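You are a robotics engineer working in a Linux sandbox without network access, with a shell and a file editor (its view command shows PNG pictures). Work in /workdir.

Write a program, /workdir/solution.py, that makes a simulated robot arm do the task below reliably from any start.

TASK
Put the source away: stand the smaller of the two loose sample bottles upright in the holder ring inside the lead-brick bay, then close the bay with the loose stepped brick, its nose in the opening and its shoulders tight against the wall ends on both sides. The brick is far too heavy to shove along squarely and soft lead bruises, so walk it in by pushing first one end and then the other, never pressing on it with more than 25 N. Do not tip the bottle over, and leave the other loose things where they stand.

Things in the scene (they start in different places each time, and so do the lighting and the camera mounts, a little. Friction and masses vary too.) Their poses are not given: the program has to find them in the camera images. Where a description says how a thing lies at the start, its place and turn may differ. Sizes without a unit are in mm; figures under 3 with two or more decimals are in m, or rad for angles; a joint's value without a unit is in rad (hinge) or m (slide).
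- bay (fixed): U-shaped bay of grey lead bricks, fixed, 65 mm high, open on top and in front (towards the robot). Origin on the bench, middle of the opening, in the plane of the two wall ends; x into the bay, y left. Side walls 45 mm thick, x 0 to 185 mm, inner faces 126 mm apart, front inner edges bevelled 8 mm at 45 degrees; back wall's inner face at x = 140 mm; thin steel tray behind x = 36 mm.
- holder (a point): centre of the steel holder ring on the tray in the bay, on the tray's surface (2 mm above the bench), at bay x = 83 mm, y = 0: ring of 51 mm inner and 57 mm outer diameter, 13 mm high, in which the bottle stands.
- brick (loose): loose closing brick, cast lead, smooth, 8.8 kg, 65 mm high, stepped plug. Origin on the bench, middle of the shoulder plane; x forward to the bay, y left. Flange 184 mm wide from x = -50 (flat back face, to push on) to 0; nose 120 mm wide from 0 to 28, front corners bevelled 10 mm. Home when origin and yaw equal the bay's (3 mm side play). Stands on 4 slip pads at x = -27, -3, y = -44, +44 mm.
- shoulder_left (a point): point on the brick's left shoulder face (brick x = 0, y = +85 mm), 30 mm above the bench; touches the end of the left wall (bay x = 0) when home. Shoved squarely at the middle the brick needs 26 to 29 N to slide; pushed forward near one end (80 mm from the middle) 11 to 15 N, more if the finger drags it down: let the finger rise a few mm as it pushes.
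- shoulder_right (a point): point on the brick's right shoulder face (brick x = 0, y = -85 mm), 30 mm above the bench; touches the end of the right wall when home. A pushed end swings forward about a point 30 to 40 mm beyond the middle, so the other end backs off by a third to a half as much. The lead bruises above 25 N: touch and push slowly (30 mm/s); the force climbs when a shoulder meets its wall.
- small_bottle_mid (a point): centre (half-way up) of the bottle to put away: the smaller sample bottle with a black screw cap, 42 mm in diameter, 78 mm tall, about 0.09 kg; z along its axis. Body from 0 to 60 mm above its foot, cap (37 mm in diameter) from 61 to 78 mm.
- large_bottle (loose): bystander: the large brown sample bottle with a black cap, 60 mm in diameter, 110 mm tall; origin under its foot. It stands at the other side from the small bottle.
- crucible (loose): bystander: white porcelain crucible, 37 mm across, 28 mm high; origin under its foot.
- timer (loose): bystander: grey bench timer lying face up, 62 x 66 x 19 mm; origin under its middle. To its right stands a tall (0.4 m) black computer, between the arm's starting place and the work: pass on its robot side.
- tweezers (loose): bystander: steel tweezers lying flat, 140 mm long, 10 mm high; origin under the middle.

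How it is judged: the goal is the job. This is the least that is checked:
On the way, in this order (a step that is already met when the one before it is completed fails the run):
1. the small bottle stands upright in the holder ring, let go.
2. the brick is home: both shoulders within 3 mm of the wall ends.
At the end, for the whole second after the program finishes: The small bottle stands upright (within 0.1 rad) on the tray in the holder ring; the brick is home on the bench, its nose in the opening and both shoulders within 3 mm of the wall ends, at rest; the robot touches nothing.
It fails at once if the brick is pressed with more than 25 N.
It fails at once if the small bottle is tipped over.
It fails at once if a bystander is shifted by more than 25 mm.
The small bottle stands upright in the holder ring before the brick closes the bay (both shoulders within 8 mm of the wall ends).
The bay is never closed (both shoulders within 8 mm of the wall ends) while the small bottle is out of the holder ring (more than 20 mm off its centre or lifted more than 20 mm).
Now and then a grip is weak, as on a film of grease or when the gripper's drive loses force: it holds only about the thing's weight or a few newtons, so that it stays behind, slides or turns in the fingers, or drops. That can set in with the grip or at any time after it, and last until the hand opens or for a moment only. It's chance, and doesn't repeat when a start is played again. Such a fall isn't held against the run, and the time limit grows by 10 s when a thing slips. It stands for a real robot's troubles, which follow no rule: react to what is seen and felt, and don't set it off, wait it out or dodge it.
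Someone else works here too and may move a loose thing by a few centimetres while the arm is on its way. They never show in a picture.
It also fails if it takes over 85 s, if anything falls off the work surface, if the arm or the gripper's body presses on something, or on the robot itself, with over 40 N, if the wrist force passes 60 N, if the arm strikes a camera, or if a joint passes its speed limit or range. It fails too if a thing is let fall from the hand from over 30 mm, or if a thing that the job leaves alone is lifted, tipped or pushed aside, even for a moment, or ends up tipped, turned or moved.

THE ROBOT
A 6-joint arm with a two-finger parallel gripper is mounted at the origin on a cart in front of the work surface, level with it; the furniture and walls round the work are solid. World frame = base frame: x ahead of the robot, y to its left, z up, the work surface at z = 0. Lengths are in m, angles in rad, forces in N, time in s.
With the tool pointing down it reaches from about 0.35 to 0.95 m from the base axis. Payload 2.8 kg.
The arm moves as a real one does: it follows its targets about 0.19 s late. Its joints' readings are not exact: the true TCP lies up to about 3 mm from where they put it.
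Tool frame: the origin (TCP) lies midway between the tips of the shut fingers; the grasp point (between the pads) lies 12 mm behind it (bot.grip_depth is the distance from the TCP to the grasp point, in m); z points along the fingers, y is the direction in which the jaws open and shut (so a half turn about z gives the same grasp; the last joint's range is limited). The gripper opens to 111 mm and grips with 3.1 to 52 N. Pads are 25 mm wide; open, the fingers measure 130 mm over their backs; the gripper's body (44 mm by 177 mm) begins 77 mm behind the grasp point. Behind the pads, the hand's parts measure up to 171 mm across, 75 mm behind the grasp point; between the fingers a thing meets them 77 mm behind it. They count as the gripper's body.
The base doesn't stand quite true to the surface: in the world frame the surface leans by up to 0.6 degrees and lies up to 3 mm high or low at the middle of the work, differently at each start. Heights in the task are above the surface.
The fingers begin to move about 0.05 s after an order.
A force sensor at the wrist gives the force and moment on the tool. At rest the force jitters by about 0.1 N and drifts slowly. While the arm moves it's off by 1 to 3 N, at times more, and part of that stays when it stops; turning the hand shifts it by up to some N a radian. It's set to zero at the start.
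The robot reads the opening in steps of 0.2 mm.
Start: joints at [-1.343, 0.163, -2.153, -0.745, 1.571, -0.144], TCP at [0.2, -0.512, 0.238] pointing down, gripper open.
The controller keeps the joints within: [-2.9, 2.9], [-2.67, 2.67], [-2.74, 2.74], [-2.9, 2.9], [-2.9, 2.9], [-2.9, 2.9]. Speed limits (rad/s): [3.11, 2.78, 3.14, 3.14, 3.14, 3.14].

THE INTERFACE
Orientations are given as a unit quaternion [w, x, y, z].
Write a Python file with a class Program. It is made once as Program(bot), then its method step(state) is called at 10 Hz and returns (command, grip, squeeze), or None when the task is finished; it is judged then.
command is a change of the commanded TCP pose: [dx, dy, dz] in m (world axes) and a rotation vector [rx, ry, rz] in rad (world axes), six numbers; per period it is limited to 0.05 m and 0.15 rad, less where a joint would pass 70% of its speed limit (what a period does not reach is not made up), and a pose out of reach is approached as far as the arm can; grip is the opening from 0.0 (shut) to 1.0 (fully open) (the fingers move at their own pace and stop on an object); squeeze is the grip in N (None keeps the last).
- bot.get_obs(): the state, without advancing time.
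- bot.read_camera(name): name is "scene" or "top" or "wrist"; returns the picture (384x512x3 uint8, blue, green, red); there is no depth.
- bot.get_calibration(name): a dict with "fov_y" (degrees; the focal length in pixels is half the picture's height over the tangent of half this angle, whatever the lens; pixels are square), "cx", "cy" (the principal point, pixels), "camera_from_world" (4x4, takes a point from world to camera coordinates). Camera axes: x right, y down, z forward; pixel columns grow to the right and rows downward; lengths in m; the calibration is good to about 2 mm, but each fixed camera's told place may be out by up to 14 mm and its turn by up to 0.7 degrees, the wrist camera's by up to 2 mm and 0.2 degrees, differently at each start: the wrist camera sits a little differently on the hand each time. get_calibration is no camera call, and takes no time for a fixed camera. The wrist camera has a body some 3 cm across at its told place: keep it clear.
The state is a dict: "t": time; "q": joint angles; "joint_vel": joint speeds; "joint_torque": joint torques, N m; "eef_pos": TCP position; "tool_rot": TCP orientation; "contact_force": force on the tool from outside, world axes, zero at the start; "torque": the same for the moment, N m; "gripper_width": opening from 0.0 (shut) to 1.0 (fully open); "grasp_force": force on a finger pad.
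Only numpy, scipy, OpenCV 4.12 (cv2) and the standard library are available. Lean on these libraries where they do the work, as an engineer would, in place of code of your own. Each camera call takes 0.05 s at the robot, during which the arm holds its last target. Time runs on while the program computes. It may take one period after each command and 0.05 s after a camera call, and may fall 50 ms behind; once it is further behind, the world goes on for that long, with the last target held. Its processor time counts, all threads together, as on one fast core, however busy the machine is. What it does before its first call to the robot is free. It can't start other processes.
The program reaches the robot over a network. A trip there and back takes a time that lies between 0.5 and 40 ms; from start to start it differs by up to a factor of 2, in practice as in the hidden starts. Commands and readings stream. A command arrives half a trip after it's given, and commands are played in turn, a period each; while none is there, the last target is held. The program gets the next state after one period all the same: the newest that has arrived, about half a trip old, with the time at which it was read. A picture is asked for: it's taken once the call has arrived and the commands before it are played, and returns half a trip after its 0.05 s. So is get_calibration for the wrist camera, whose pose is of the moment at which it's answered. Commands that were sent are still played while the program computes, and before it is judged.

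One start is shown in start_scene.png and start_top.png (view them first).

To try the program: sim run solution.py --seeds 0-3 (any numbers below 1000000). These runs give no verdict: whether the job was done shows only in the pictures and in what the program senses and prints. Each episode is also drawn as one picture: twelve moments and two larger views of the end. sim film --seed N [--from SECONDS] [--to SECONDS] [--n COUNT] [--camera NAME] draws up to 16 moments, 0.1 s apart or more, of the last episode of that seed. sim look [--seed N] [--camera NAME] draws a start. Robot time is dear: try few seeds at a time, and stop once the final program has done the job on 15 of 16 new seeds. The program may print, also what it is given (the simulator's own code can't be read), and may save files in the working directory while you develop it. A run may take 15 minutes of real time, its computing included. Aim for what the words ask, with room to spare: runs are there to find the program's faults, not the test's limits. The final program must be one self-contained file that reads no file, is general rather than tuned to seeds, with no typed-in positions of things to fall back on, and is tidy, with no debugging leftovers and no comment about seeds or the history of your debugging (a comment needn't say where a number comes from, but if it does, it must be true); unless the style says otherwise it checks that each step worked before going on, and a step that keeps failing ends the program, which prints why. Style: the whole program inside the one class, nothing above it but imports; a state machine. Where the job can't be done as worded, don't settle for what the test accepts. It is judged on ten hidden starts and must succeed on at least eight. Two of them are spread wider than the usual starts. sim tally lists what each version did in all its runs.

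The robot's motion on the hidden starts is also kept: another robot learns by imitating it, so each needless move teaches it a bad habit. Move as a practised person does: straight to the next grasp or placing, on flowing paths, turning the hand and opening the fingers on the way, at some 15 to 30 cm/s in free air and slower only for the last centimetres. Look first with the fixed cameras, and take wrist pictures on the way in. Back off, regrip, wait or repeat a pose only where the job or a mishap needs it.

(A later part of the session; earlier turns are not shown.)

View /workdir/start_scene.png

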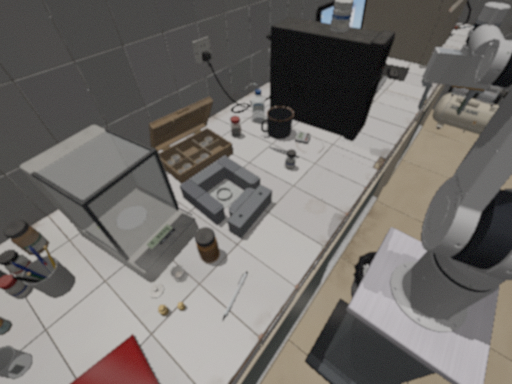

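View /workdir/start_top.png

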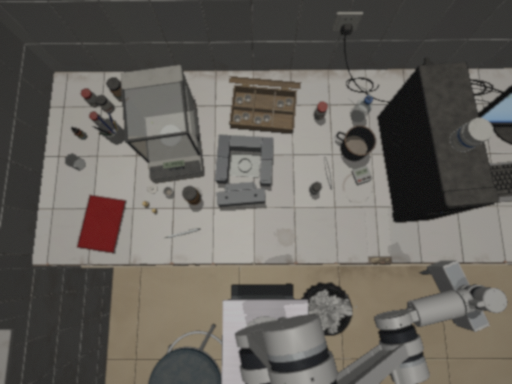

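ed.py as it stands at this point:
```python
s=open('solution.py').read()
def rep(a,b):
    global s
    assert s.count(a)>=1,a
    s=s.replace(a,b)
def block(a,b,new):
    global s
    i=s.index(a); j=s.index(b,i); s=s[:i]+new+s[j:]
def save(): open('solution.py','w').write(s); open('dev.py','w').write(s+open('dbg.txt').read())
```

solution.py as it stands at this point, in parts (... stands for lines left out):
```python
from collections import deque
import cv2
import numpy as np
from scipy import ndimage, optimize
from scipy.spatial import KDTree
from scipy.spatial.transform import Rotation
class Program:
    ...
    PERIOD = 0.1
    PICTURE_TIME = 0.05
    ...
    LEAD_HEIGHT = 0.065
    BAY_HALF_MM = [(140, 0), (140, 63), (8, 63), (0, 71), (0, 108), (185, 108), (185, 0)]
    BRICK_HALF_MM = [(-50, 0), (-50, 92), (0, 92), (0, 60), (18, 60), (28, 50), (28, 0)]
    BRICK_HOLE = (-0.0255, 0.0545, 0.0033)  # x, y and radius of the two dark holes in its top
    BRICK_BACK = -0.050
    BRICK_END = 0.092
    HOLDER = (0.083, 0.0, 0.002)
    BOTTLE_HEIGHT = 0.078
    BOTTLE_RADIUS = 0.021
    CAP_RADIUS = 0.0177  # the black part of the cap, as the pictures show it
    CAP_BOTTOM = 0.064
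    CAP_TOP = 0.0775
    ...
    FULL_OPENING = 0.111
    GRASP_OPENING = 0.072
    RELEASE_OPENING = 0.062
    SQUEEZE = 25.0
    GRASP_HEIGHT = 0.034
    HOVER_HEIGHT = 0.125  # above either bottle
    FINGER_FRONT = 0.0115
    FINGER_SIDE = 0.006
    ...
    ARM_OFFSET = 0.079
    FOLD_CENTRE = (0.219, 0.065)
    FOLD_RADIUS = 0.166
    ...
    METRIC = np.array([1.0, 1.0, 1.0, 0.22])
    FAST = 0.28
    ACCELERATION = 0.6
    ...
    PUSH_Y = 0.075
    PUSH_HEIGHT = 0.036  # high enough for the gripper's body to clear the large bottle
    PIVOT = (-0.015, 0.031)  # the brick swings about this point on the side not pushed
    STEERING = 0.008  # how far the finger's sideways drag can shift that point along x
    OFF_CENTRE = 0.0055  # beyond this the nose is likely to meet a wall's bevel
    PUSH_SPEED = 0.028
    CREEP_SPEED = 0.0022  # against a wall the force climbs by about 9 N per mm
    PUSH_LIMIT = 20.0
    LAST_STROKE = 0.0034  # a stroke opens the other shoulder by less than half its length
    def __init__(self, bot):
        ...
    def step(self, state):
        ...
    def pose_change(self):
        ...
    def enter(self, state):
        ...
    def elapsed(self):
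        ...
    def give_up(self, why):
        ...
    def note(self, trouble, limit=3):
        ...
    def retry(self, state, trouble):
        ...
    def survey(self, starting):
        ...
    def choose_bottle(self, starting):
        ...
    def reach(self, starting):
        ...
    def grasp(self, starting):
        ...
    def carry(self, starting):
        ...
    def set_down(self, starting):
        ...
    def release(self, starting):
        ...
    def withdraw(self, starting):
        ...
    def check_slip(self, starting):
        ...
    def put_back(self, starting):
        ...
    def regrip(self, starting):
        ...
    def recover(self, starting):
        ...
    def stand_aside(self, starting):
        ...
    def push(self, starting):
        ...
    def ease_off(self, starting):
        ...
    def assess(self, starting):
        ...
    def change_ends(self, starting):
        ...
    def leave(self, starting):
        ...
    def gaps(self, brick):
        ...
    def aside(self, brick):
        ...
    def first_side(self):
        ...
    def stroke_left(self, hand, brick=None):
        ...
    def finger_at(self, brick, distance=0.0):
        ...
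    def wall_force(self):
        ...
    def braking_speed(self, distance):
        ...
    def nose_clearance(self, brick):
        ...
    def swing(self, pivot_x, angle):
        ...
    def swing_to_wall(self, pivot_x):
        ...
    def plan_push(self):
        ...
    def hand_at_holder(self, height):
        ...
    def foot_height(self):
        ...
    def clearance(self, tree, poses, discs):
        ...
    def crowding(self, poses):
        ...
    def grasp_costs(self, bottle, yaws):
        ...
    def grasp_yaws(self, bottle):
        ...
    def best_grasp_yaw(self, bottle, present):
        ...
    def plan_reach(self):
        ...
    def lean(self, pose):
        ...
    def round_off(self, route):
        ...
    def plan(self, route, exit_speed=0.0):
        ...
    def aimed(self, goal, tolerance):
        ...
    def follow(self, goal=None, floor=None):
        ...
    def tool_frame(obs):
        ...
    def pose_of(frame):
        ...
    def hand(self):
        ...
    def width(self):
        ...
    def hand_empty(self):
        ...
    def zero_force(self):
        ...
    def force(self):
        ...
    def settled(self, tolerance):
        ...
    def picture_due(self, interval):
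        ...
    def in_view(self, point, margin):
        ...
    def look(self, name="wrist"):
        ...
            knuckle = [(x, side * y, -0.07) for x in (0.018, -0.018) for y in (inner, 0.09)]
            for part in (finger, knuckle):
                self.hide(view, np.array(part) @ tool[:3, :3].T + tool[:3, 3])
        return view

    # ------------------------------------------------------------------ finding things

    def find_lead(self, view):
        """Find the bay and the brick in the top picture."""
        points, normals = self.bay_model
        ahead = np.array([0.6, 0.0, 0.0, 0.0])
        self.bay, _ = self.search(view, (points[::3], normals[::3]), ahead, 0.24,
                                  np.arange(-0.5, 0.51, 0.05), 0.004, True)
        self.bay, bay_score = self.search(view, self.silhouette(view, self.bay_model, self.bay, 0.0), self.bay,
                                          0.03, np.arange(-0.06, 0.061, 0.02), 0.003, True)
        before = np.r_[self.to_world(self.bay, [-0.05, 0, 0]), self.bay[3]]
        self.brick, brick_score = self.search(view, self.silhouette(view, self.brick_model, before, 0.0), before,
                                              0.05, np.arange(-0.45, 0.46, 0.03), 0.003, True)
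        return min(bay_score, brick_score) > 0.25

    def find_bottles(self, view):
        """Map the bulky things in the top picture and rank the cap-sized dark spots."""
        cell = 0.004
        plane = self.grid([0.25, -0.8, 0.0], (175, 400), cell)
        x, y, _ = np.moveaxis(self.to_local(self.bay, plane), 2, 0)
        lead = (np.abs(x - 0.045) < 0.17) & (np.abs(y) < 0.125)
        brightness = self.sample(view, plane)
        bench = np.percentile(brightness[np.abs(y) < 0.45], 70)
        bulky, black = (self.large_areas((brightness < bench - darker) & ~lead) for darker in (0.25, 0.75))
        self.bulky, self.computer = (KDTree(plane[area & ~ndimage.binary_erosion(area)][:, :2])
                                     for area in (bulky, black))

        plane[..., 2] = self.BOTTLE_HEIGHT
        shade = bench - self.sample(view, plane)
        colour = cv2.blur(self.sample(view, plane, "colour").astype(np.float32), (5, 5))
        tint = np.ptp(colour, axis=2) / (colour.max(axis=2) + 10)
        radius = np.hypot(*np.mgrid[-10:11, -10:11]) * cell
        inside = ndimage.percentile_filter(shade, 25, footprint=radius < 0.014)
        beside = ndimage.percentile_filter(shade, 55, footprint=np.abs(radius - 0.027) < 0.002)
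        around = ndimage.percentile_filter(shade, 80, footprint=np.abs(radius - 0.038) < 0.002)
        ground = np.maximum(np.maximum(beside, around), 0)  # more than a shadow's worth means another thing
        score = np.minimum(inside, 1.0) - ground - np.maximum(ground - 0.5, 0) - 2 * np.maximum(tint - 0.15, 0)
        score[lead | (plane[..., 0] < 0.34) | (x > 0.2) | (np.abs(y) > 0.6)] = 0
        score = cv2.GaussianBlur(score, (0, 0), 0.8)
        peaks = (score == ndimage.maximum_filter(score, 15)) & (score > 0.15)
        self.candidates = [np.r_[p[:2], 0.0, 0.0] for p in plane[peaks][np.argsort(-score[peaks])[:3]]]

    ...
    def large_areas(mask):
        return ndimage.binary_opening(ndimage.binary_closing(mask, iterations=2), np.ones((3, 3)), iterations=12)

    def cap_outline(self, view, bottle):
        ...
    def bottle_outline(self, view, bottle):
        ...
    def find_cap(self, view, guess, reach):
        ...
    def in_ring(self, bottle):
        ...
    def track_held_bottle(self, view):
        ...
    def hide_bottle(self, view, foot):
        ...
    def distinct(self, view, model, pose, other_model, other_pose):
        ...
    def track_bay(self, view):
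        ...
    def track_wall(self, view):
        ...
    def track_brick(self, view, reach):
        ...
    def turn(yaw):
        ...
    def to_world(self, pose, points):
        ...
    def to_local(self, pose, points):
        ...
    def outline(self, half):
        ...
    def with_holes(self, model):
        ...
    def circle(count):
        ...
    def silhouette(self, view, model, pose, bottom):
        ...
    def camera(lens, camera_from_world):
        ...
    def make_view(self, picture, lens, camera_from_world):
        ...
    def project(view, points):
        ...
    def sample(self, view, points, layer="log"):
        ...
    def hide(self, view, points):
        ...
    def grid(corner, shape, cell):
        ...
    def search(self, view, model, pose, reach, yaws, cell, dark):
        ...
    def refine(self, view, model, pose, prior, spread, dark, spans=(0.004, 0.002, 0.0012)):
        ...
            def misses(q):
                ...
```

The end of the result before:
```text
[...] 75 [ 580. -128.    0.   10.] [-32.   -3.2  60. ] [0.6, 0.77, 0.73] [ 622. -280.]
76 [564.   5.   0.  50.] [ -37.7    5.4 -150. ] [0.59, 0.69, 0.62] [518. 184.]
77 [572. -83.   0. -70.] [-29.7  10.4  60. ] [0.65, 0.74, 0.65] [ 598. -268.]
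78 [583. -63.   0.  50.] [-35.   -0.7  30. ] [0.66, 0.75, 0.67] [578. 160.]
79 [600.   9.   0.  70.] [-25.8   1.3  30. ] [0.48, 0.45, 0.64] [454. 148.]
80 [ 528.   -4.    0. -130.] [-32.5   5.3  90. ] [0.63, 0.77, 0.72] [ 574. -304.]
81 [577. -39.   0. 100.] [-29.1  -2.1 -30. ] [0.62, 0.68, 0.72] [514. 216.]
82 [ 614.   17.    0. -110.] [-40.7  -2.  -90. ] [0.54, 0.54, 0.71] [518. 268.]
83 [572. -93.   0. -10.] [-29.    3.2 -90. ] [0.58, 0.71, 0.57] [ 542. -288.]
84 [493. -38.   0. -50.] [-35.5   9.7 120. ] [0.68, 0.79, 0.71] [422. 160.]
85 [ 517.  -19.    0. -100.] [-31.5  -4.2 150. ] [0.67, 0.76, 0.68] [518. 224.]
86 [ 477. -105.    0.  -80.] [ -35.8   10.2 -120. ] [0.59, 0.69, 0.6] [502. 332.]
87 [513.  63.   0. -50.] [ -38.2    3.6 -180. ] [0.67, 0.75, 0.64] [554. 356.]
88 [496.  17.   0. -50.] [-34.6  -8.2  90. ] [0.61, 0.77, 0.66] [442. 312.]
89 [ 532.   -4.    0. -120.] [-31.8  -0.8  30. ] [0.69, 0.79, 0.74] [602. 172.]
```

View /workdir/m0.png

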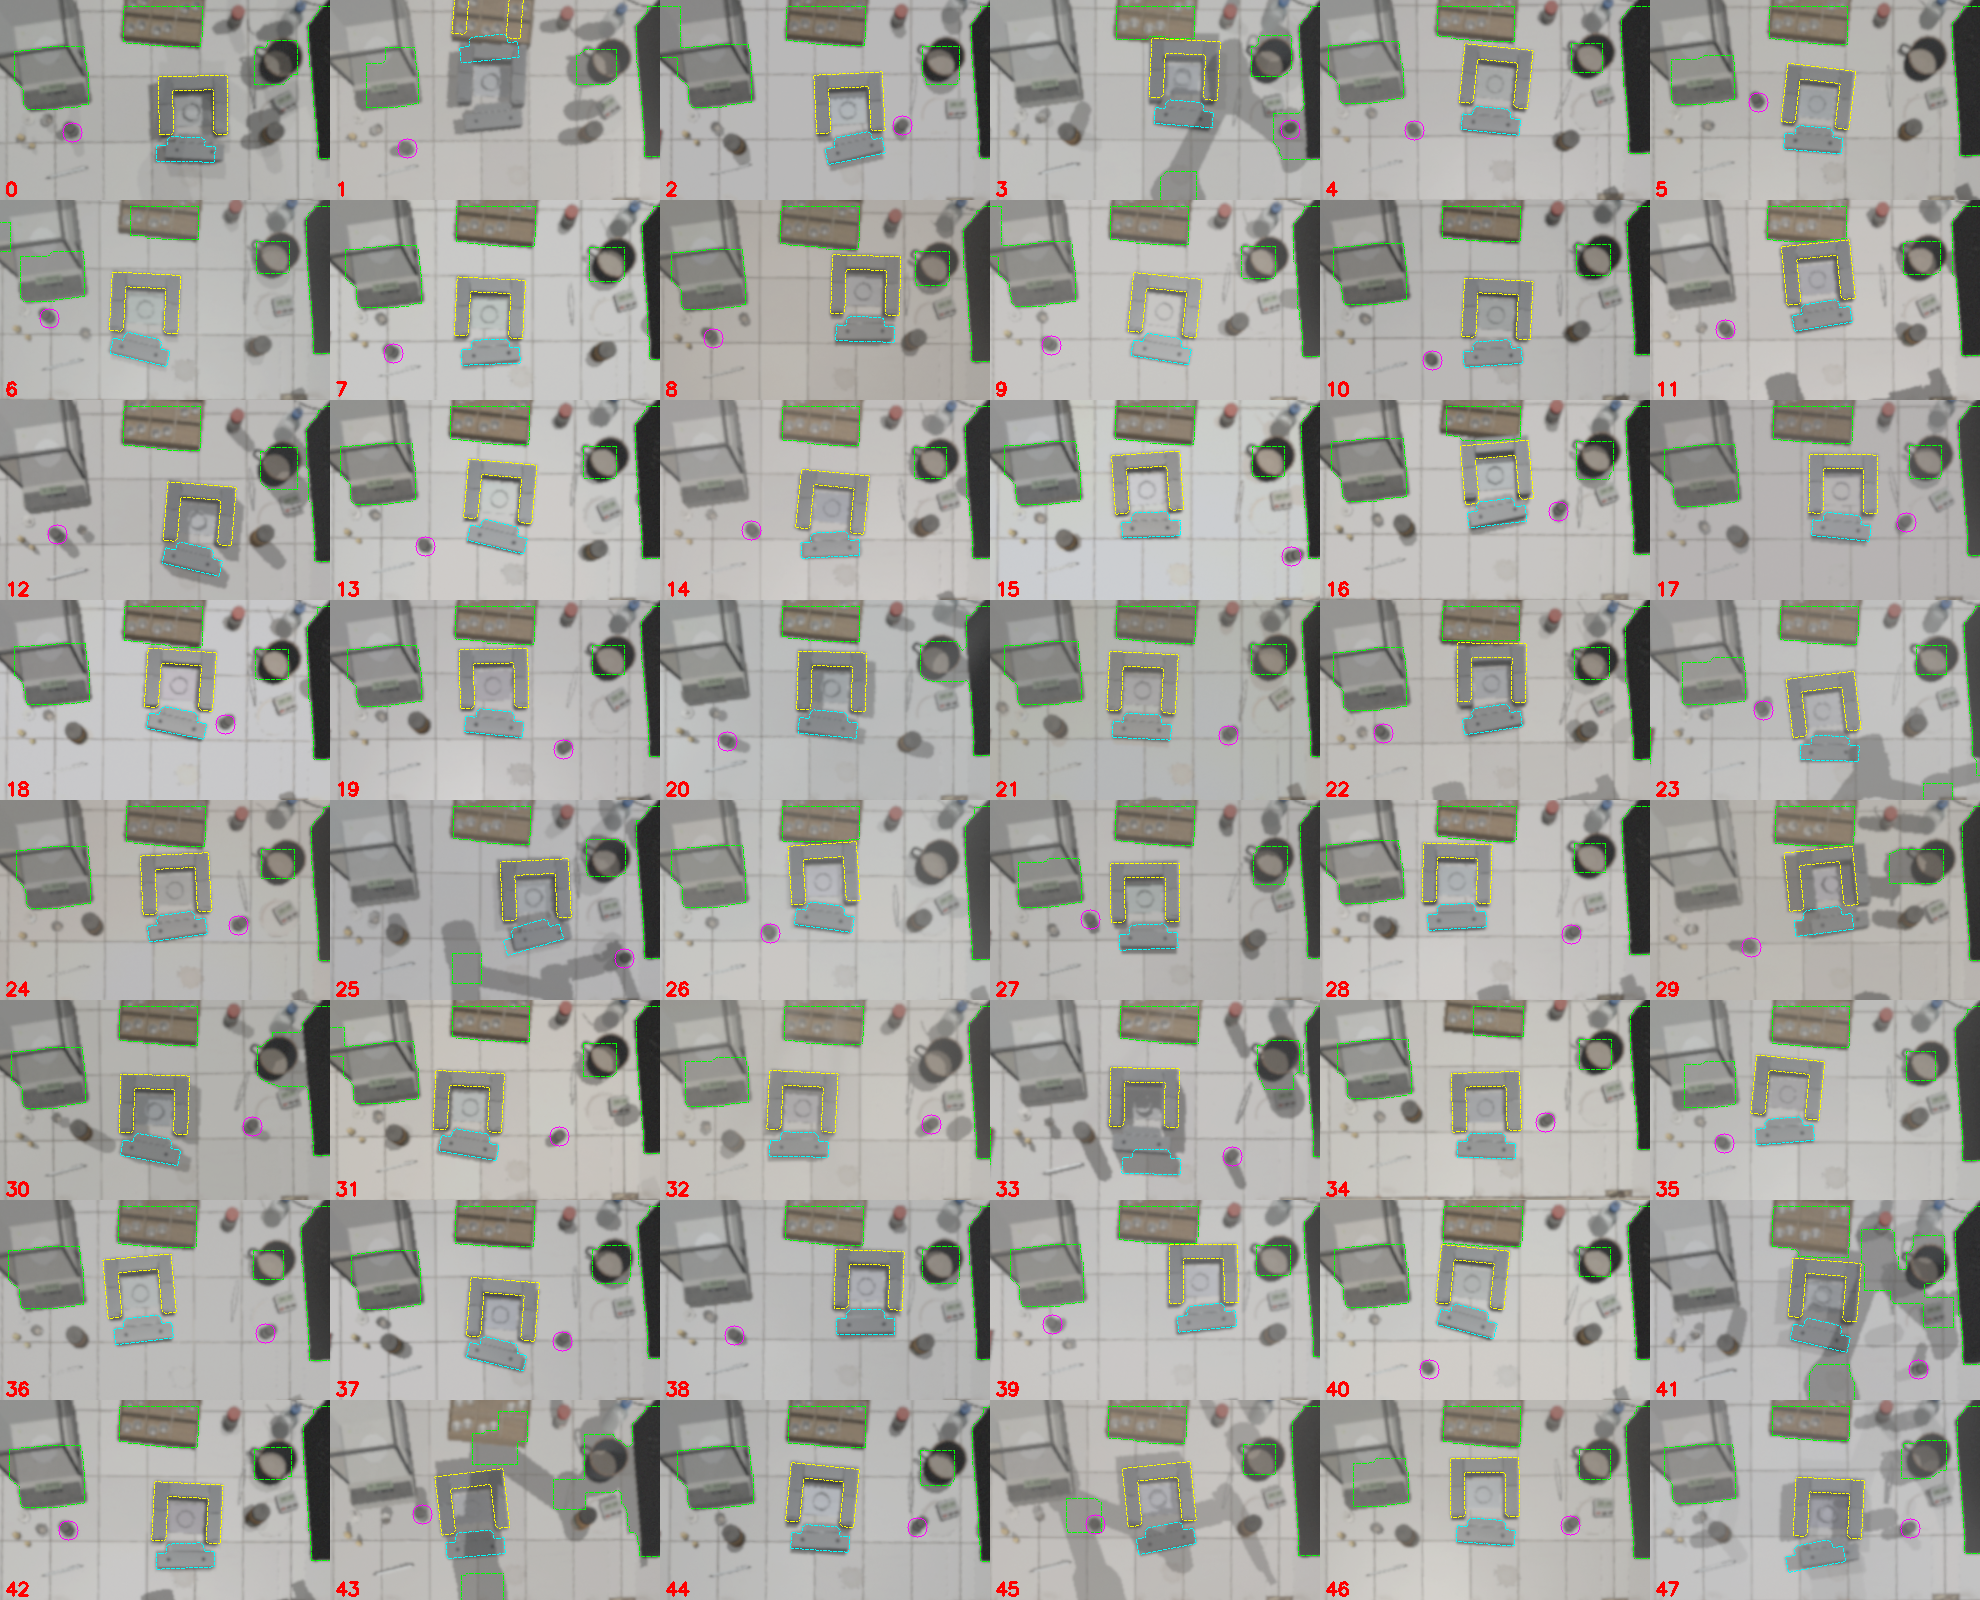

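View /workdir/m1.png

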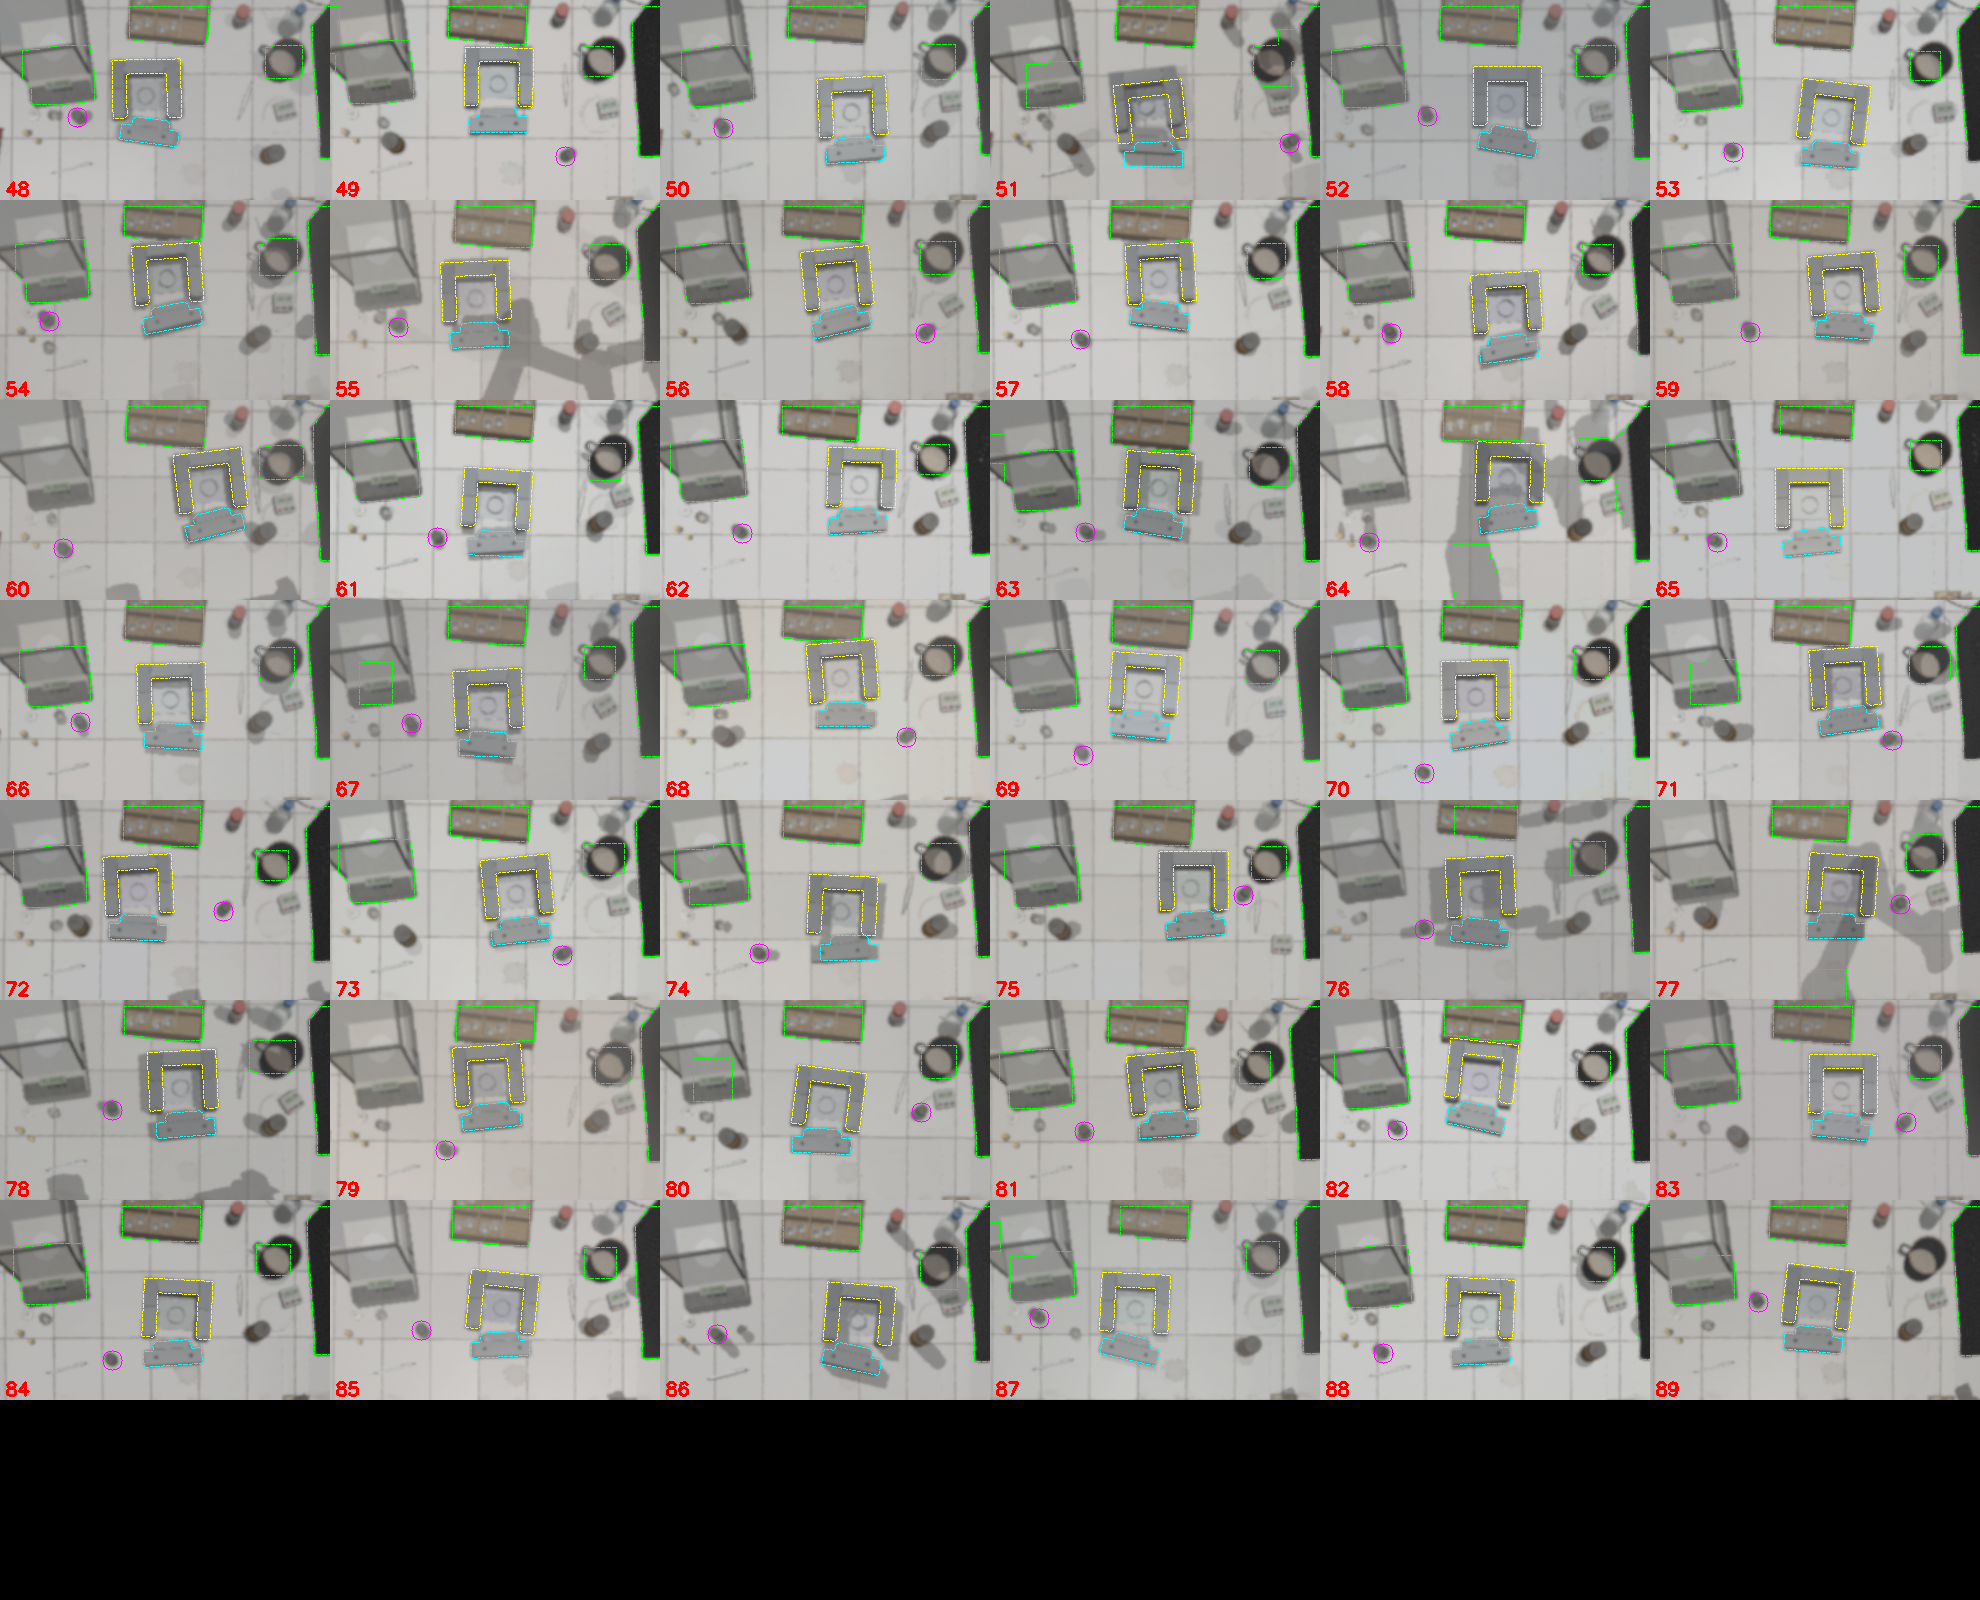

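```bash
cd /workdir && cp solution.py sol_v17.py && cat > e1.py <<'E'
from ed import *
block('    def find_lead(self, view):','    def find_bottles','''    def find_lead(self, view):
        """Find the bay and the brick in the top picture, ignoring brown things."""
        blue, _, red = cv2.split(np.log(cv2.blur(view["colour"], (3, 3)) + 8.0))
        ahead = np.array([0.6, 0.0, 0.0, 0.0])
        view = {**view, "warmth": red - blue}
        neutral = np.median(self.sample(view, self.grid(ahead[:3] - [0.2, 0.2, 0], (40, 40), 0.01), "warmth"))
        view["clear"] = view["clear"] * ~ndimage.binary_dilation(view["warmth"] > neutral + 0.2, iterations=3)
        points, normals = self.bay_model
        self.bay, _ = self.search(view, (points[::3], normals[::3]), ahead, 0.24,
                                  np.arange(-0.5, 0.51, 0.05), 0.004, True)
        self.bay, bay_score = self.search(view, self.silhouette(view, self.bay_model, self.bay, 0.0), self.bay,
                                          0.03, np.arange(-0.06, 0.061, 0.02), 0.003, True)
        # The brick's shadow has much the same outline, but no top edges.
        before = np.r_[self.to_world(self.bay, [-0.045, 0, 0]), self.bay[3]]
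        points, normals = self.silhouette(view, self.brick_model, before, 0.0)
        top_points, top_normals = self.brick_model
        model = np.vstack([points, top_points]), np.vstack([normals, top_normals])
        self.brick, brick_score = self.search(view, model, before, 0.036, np.arange(-0.45, 0.46, 0.03), 0.003,
                                              np.repeat([True, False], len(points)))
        return min(bay_score, brick_score) > 0.25

''')
rep('''        return ndimage.binary_opening(ndimage.binary_closing(mask, iterations=2), np.ones((3, 3)), iterations=12)''',
'''        """The parts of a mask over 0.1 m across, counting what they enclose: a frame's glass panes."""
        filled = ndimage.binary_fill_holes(ndimage.binary_closing(mask, iterations=2))
        return ndimage.binary_opening(filled, np.ones((3, 3)), iterations=12)''')
save()
E
python3 e1.py; python3 t12.py
```

View /workdir/m0.png

```text
0 [504. -94.   0.  10.] [-38.8  23.9 -30. ] [0.58, 0.66, 0.49] [510. 284.]
1 [607.  14.   0. -70.] [-40.3  18.4 270. ] [0.43, 0.41, 0.49] [458. 268.]
2 [512. -86.   0.  50.] [-36.3  -6.4 180. ] [0.66, 0.76, 0.54] [ 530. -244.]
3 [610. -94.   0. -30.] [-26.8  -5.5 -90. ] [0.5, 0.55, 0.44] [ 518. -428.]
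4 [ 596.  -30.    0. -100.] [-33.1   1.2  -0. ] [0.68, 0.8, 0.65] [514. 216.]
5 [ 532.   -4.    0. -120.] [-32.7  -1.5  30. ] [0.69, 0.79, 0.67] [602. 172.]
6 [513.  63.   0. -50.] [ -39.3    6.3 -180. ] [0.67, 0.75, 0.58] [554. 356.]
7 [496.  17.   0. -50.] [-38.6  -8.7 120. ] [0.61, 0.77, 0.59] [442. 312.]
8 [ 568. -129.    0.  -30.] [-29.9  -2.5  -0. ] [0.61, 0.75, 0.61] [490. 344.]
9 [ 505.  -27.    0. -100.] [-29.2  -7.5 -90. ] [0.53, 0.69, 0.49] [470. 316.]
10 [493. -38.   0. -50.] [-36.5   9.4 120. ] [0.68, 0.79, 0.62] [422. 160.]
11 [610. -20.   0. 100.] [-29.8   1.5  60. ] [0.61, 0.64, 0.63] [518. 276.]
12 [ 477. -105.    0.  -80.] [ -30.8   10.2 -180. ] [0.58, 0.69, 0.53] [502. 332.]
13 [548. -12.   0. -90.] [ -38.5   -5.4 -120. ] [0.68, 0.8, 0.64] [466. 212.]
14 [ 517.  -19.    0. -100.] [-35.4  -5.1 150. ] [0.67, 0.76, 0.6] [518. 224.]
15 [576.  13.   0.  70.] [-27.   -1.3 -60. ] [0.65, 0.79, 0.65] [ 434. -428.]
16 [609. -49.   0.  90.] [-13.8  12.2 120. ] [0.63, 0.56, 0.54] [ 574. -232.]
17 [572. -93.   0. -10.] [-27.    3.2 -90. ] [0.58, 0.71, 0.53] [ 542. -288.]
18 [588. -46.   0. -50.] [ -29.9   -2.2 -180. ] [0.61, 0.68, 0.63] [ 534. -192.]
19 [589.  -3.   0.  20.] [ -33.    -0.2 -120. ] [0.67, 0.78, 0.68] [ 458. -216.]
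20 [580. -23.   0. -30.] [-27.3   9.5 -30. ] [0.58, 0.71, 0.54] [482. 300.]
21 [576.  40.   0. -50.] [-32.7  -5.4  -0. ] [0.59, 0.75, 0.61] [ 498. -232.]
22 [598. -28.   0.  10.] [-27.    2.8 180. ] [0.59, 0.63, 0.59] [506. 312.]
23 [508. -43.   0. 120.] [ -39.4   -3.7 -120. ] [0.57, 0.73, 0.47] [578. 156.]
24 [573. -43.   0.  50.] [-23.7   4.9  90. ] [0.68, 0.74, 0.59] [ 530. -232.]
25 [ 555. -138.    0.   50.] [-36.2  -3.4 150. ] [0.59, 0.73, 0.42] [ 430. -408.]
26 [602.  -4.   0.  50.] [ -32.9    2.4 -180. ] [0.55, 0.59, 0.58] [506. 168.]
27 [543.  26.   0.  10.] [-30.1 -12.1 -30. ] [0.64, 0.75, 0.56] [550. 196.]
28 [604.  87.   0. -30.] [-30.    0.4  60. ] [0.7, 0.76, 0.66] [ 502. -272.]
29 [591. -35.   0. 140.] [-37.7 -34.4  30. ] [0.48, 0.48, 0.49] [462. 196.]
30 [508.  32.   0. -30.] [ -36.2    6.3 -150. ] [0.63, 0.74, 0.57] [ 530. -276.]
31 [517.  82.   0. -50.] [ -32.4  -11.4 -120. ] [0.53, 0.68, 0.6] [ 498. -204.]
32 [516.  72.   0. -50.] [-27.2   3.9  60. ] [0.52, 0.64, 0.53] [ 534. -336.]
33 [528.  30.   0. -20.] [-33.1   6.2  30. ] [0.43, 0.52, 0.42] [ 434. -244.]
34 [517. -11.   0.  30.] [-35.9   2.7 -90. ] [0.71, 0.77, 0.69] [ 542. -192.]
35 [ 561.   92.    0. -100.] [-35.7  -2.1 150. ] [0.64, 0.75, 0.67] [474. 280.]
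36 [564.  68.   0.  90.] [-29.8   1.6  -0. ] [0.58, 0.75, 0.62] [ 506. -316.]
37 [493. -21.   0. -80.] [ -36.3    3.7 -180. ] [0.52, 0.64, 0.57] [ 482. -212.]
38 [ 585. -141.    0.  -30.] [-27.2   6.5  60. ] [0.58, 0.71, 0.6] [502. 276.]
39 [ 606. -158.    0.  -10.] [-42.  -3. 120.] [0.54, 0.68, 0.61] [534. 316.]
40 [ 593.   45.    0. -100.] [ -29.5   -4.5 -180. ] [0.63, 0.73, 0.65] [394. 172.]
41 [552. -27.   0. -80.] [ -29.8   -1.8 -150. ] [0.55, 0.69, 0.4] [ 394. -324.]
42 [481. -70.   0. -50.] [-30.    0.7  60. ] [0.68, 0.76, 0.57] [514. 296.]
43 [516.  57.   0. 120.] [-32.    7.5  -0. ] [0.61, 0.71, 0.45] [566. 224.]
44 [ 537.   13.    0. -100.] [-26.2  -7.2  60. ] [0.65, 0.79, 0.59] [ 526. -292.]
45 [541. -27.   0. 100.] [-33.7  -7.2  90. ] [0.59, 0.67, 0.63] [534. 180.]
46 [560.  -4.   0.  10.] [-33.   -3.1 -90. ] [0.65, 0.79, 0.64] [ 530. -268.]
47 [497. -42.   0. -50.] [-46.6  33.  180. ] [0.51, 0.59, 0.49] [ 522. -300.]
48 [557.  51.   0.  20.] [ -33.2   -9.2 -150. ] [0.59, 0.67, 0.54] [558. 268.]
49 [593. -15.   0. -20.] [-29.9  -2.7  30. ] [0.63, 0.71, 0.67] [ 434. -224.]
50 [501. -95.   0.  50.] [-36.   -0.4  -0. ] [0.6, 0.69, 0.51] [522. 312.]
51 [486.   2.   0. 100.] [ -29.8    1.5 -120. ] [0.51, 0.52, 0.43] [ 474. -424.]
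52 [532. -74.   0.  -0.] [ -39.   -6. -150.] [0.65, 0.76, 0.64] [558. 176.]
53 [ 485.  -51.    0. -120.] [-32.4  -4.5  30. ] [0.69, 0.77, 0.63] [446. 252.]
54 [603. -18.   0.  70.] [-24.3  -4.5 180. ] [0.54, 0.51, 0.55] [542. 356.]
55 [550.  52.   0.  40.] [-42.2  -6.1  30. ] [0.57, 0.69, 0.38] [526. 296.]
56 [591. -51.   0. 100.] [-29.2   7.5 150. ] [0.58, 0.72, 0.57] [ 506. -316.]
57 [610. -25.   0.  40.] [ -29.8    5.4 -150. ] [0.51, 0.56, 0.64] [486. 228.]
58 [514. -78.   0.  70.] [-41.6   5.8 150. ] [0.63, 0.7, 0.52] [506. 288.]
59 [ 573. -103.    0.   80.] [ -23.6    4.3 -150. ] [0.63, 0.76, 0.56] [510. 196.]
60 [ 581. -158.    0.  120.] [-28.7  10.1 180. ] [0.58, 0.7, 0.5] [458. 312.]
61 [526.  -3.   0. -70.] [-29.6  -4.9 150. ] [0.56, 0.7, 0.53] [494. 176.]
62 [ 592. -118.    0.  -30.] [-30.3   9.4  30. ] [0.6, 0.74, 0.61] [506. 252.]
63 [583. -13.   0. -70.] [ -34.3  -23.3 -210. ] [0.54, 0.58, 0.55] [510. 212.]
64 [607. -82.   0.  -0.] [-42.   9. 150.] [0.68, 0.66, 0.44] [478. 356.]
65 [528.  11.   0.  10.] [-33.   -3.1  90. ] [0.58, 0.76, 0.58] [478. 300.]
66 [544. -27.   0.  30.] [-30.1  -3.4 -90. ] [0.63, 0.73, 0.52] [542. 260.]
67 [523.  12.   0.  50.] [ -35.7    5.5 -120. ] [0.61, 0.73, 0.51] [538. 256.]
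68 [618. -66.   0.  60.] [-42.   -0.2 -60. ] [0.44, 0.54, 0.65] [ 494. -256.]
69 [574.  35.   0. -70.] [-27.3   4.3 -30. ] [0.48, 0.69, 0.5] [438. 220.]
70 [552.  23.   0.  10.] [-30.1  -9.1 120. ] [0.54, 0.76, 0.62] [382. 184.]
71 [ 592. -101.    0.   50.] [-33.2  -3.6  90. ] [0.47, 0.56, 0.57] [ 486. -236.]
72 [569.  75.   0.  50.] [-29.7   5.2 -90. ] [0.65, 0.79, 0.66] [ 574. -184.]
73 [564. -83.   0. 100.] [-38.1   8.4  30. ] [0.67, 0.76, 0.6] [ 438. -212.]
74 [505. -54.   0. -50.] [-31.5 -29.4  30. ] [0.54, 0.63, 0.54] [442. 200.]
75 [ 580. -128.    0.   10.] [-33.   -0.1  60. ] [0.6, 0.77, 0.64] [ 622. -280.]
76 [564.   5.   0.  50.] [ -41.7    5.8 -150. ] [0.59, 0.69, 0.53] [518. 184.]
77 [572. -83.   0. -70.] [-33.9  12.8  90. ] [0.65, 0.74, 0.54] [ 598. -268.]
78 [583. -63.   0.  50.] [-39.   -0.3  60. ] [0.66, 0.75, 0.56] [578. 160.]
79 [603.   9.   0.  70.] [-33.   -0.8  -0. ] [0.48, 0.48, 0.56] [454. 148.]
80 [ 528.   -4.    0. -130.] [-33.5   4.5  90. ] [0.63, 0.77, 0.64] [ 574. -304.]
81 [580. -39.   0. 100.] [-30.4  -4.5 -30. ] [0.62, 0.69, 0.63] [514. 216.]
82 [ 605.   17.    0. -110.] [-32.7  -1.7 -60. ] [0.54, 0.62, 0.63] [518. 268.]
83 [572. -93.   0. -10.] [-27.    3.2 -90. ] [0.58, 0.71, 0.53] [ 542. -288.]
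84 [493. -38.   0. -50.] [-36.5   9.4 120. ] [0.68, 0.79, 0.62] [422. 160.]
85 [ 517.  -19.    0. -100.] [-35.4  -5.1 150. ] [0.67, 0.76, 0.6] [518. 224.]
86 [ 477. -105.    0.  -80.] [ -30.8   10.2 -180. ] [0.59, 0.69, 0.52] [502. 332.]
87 [513.  63.   0. -50.] [ -39.3    6.3 -180. ] [0.67, 0.75, 0.58] [554. 356.]
88 [496.  17.   0. -50.] [-38.6  -8.7 120. ] [0.61, 0.77, 0.59] [442. 312.]
89 [ 532.   -4.    0. -120.] [-32.7  -1.5  30. ] [0.69, 0.79, 0.67] [602. 172.]
```

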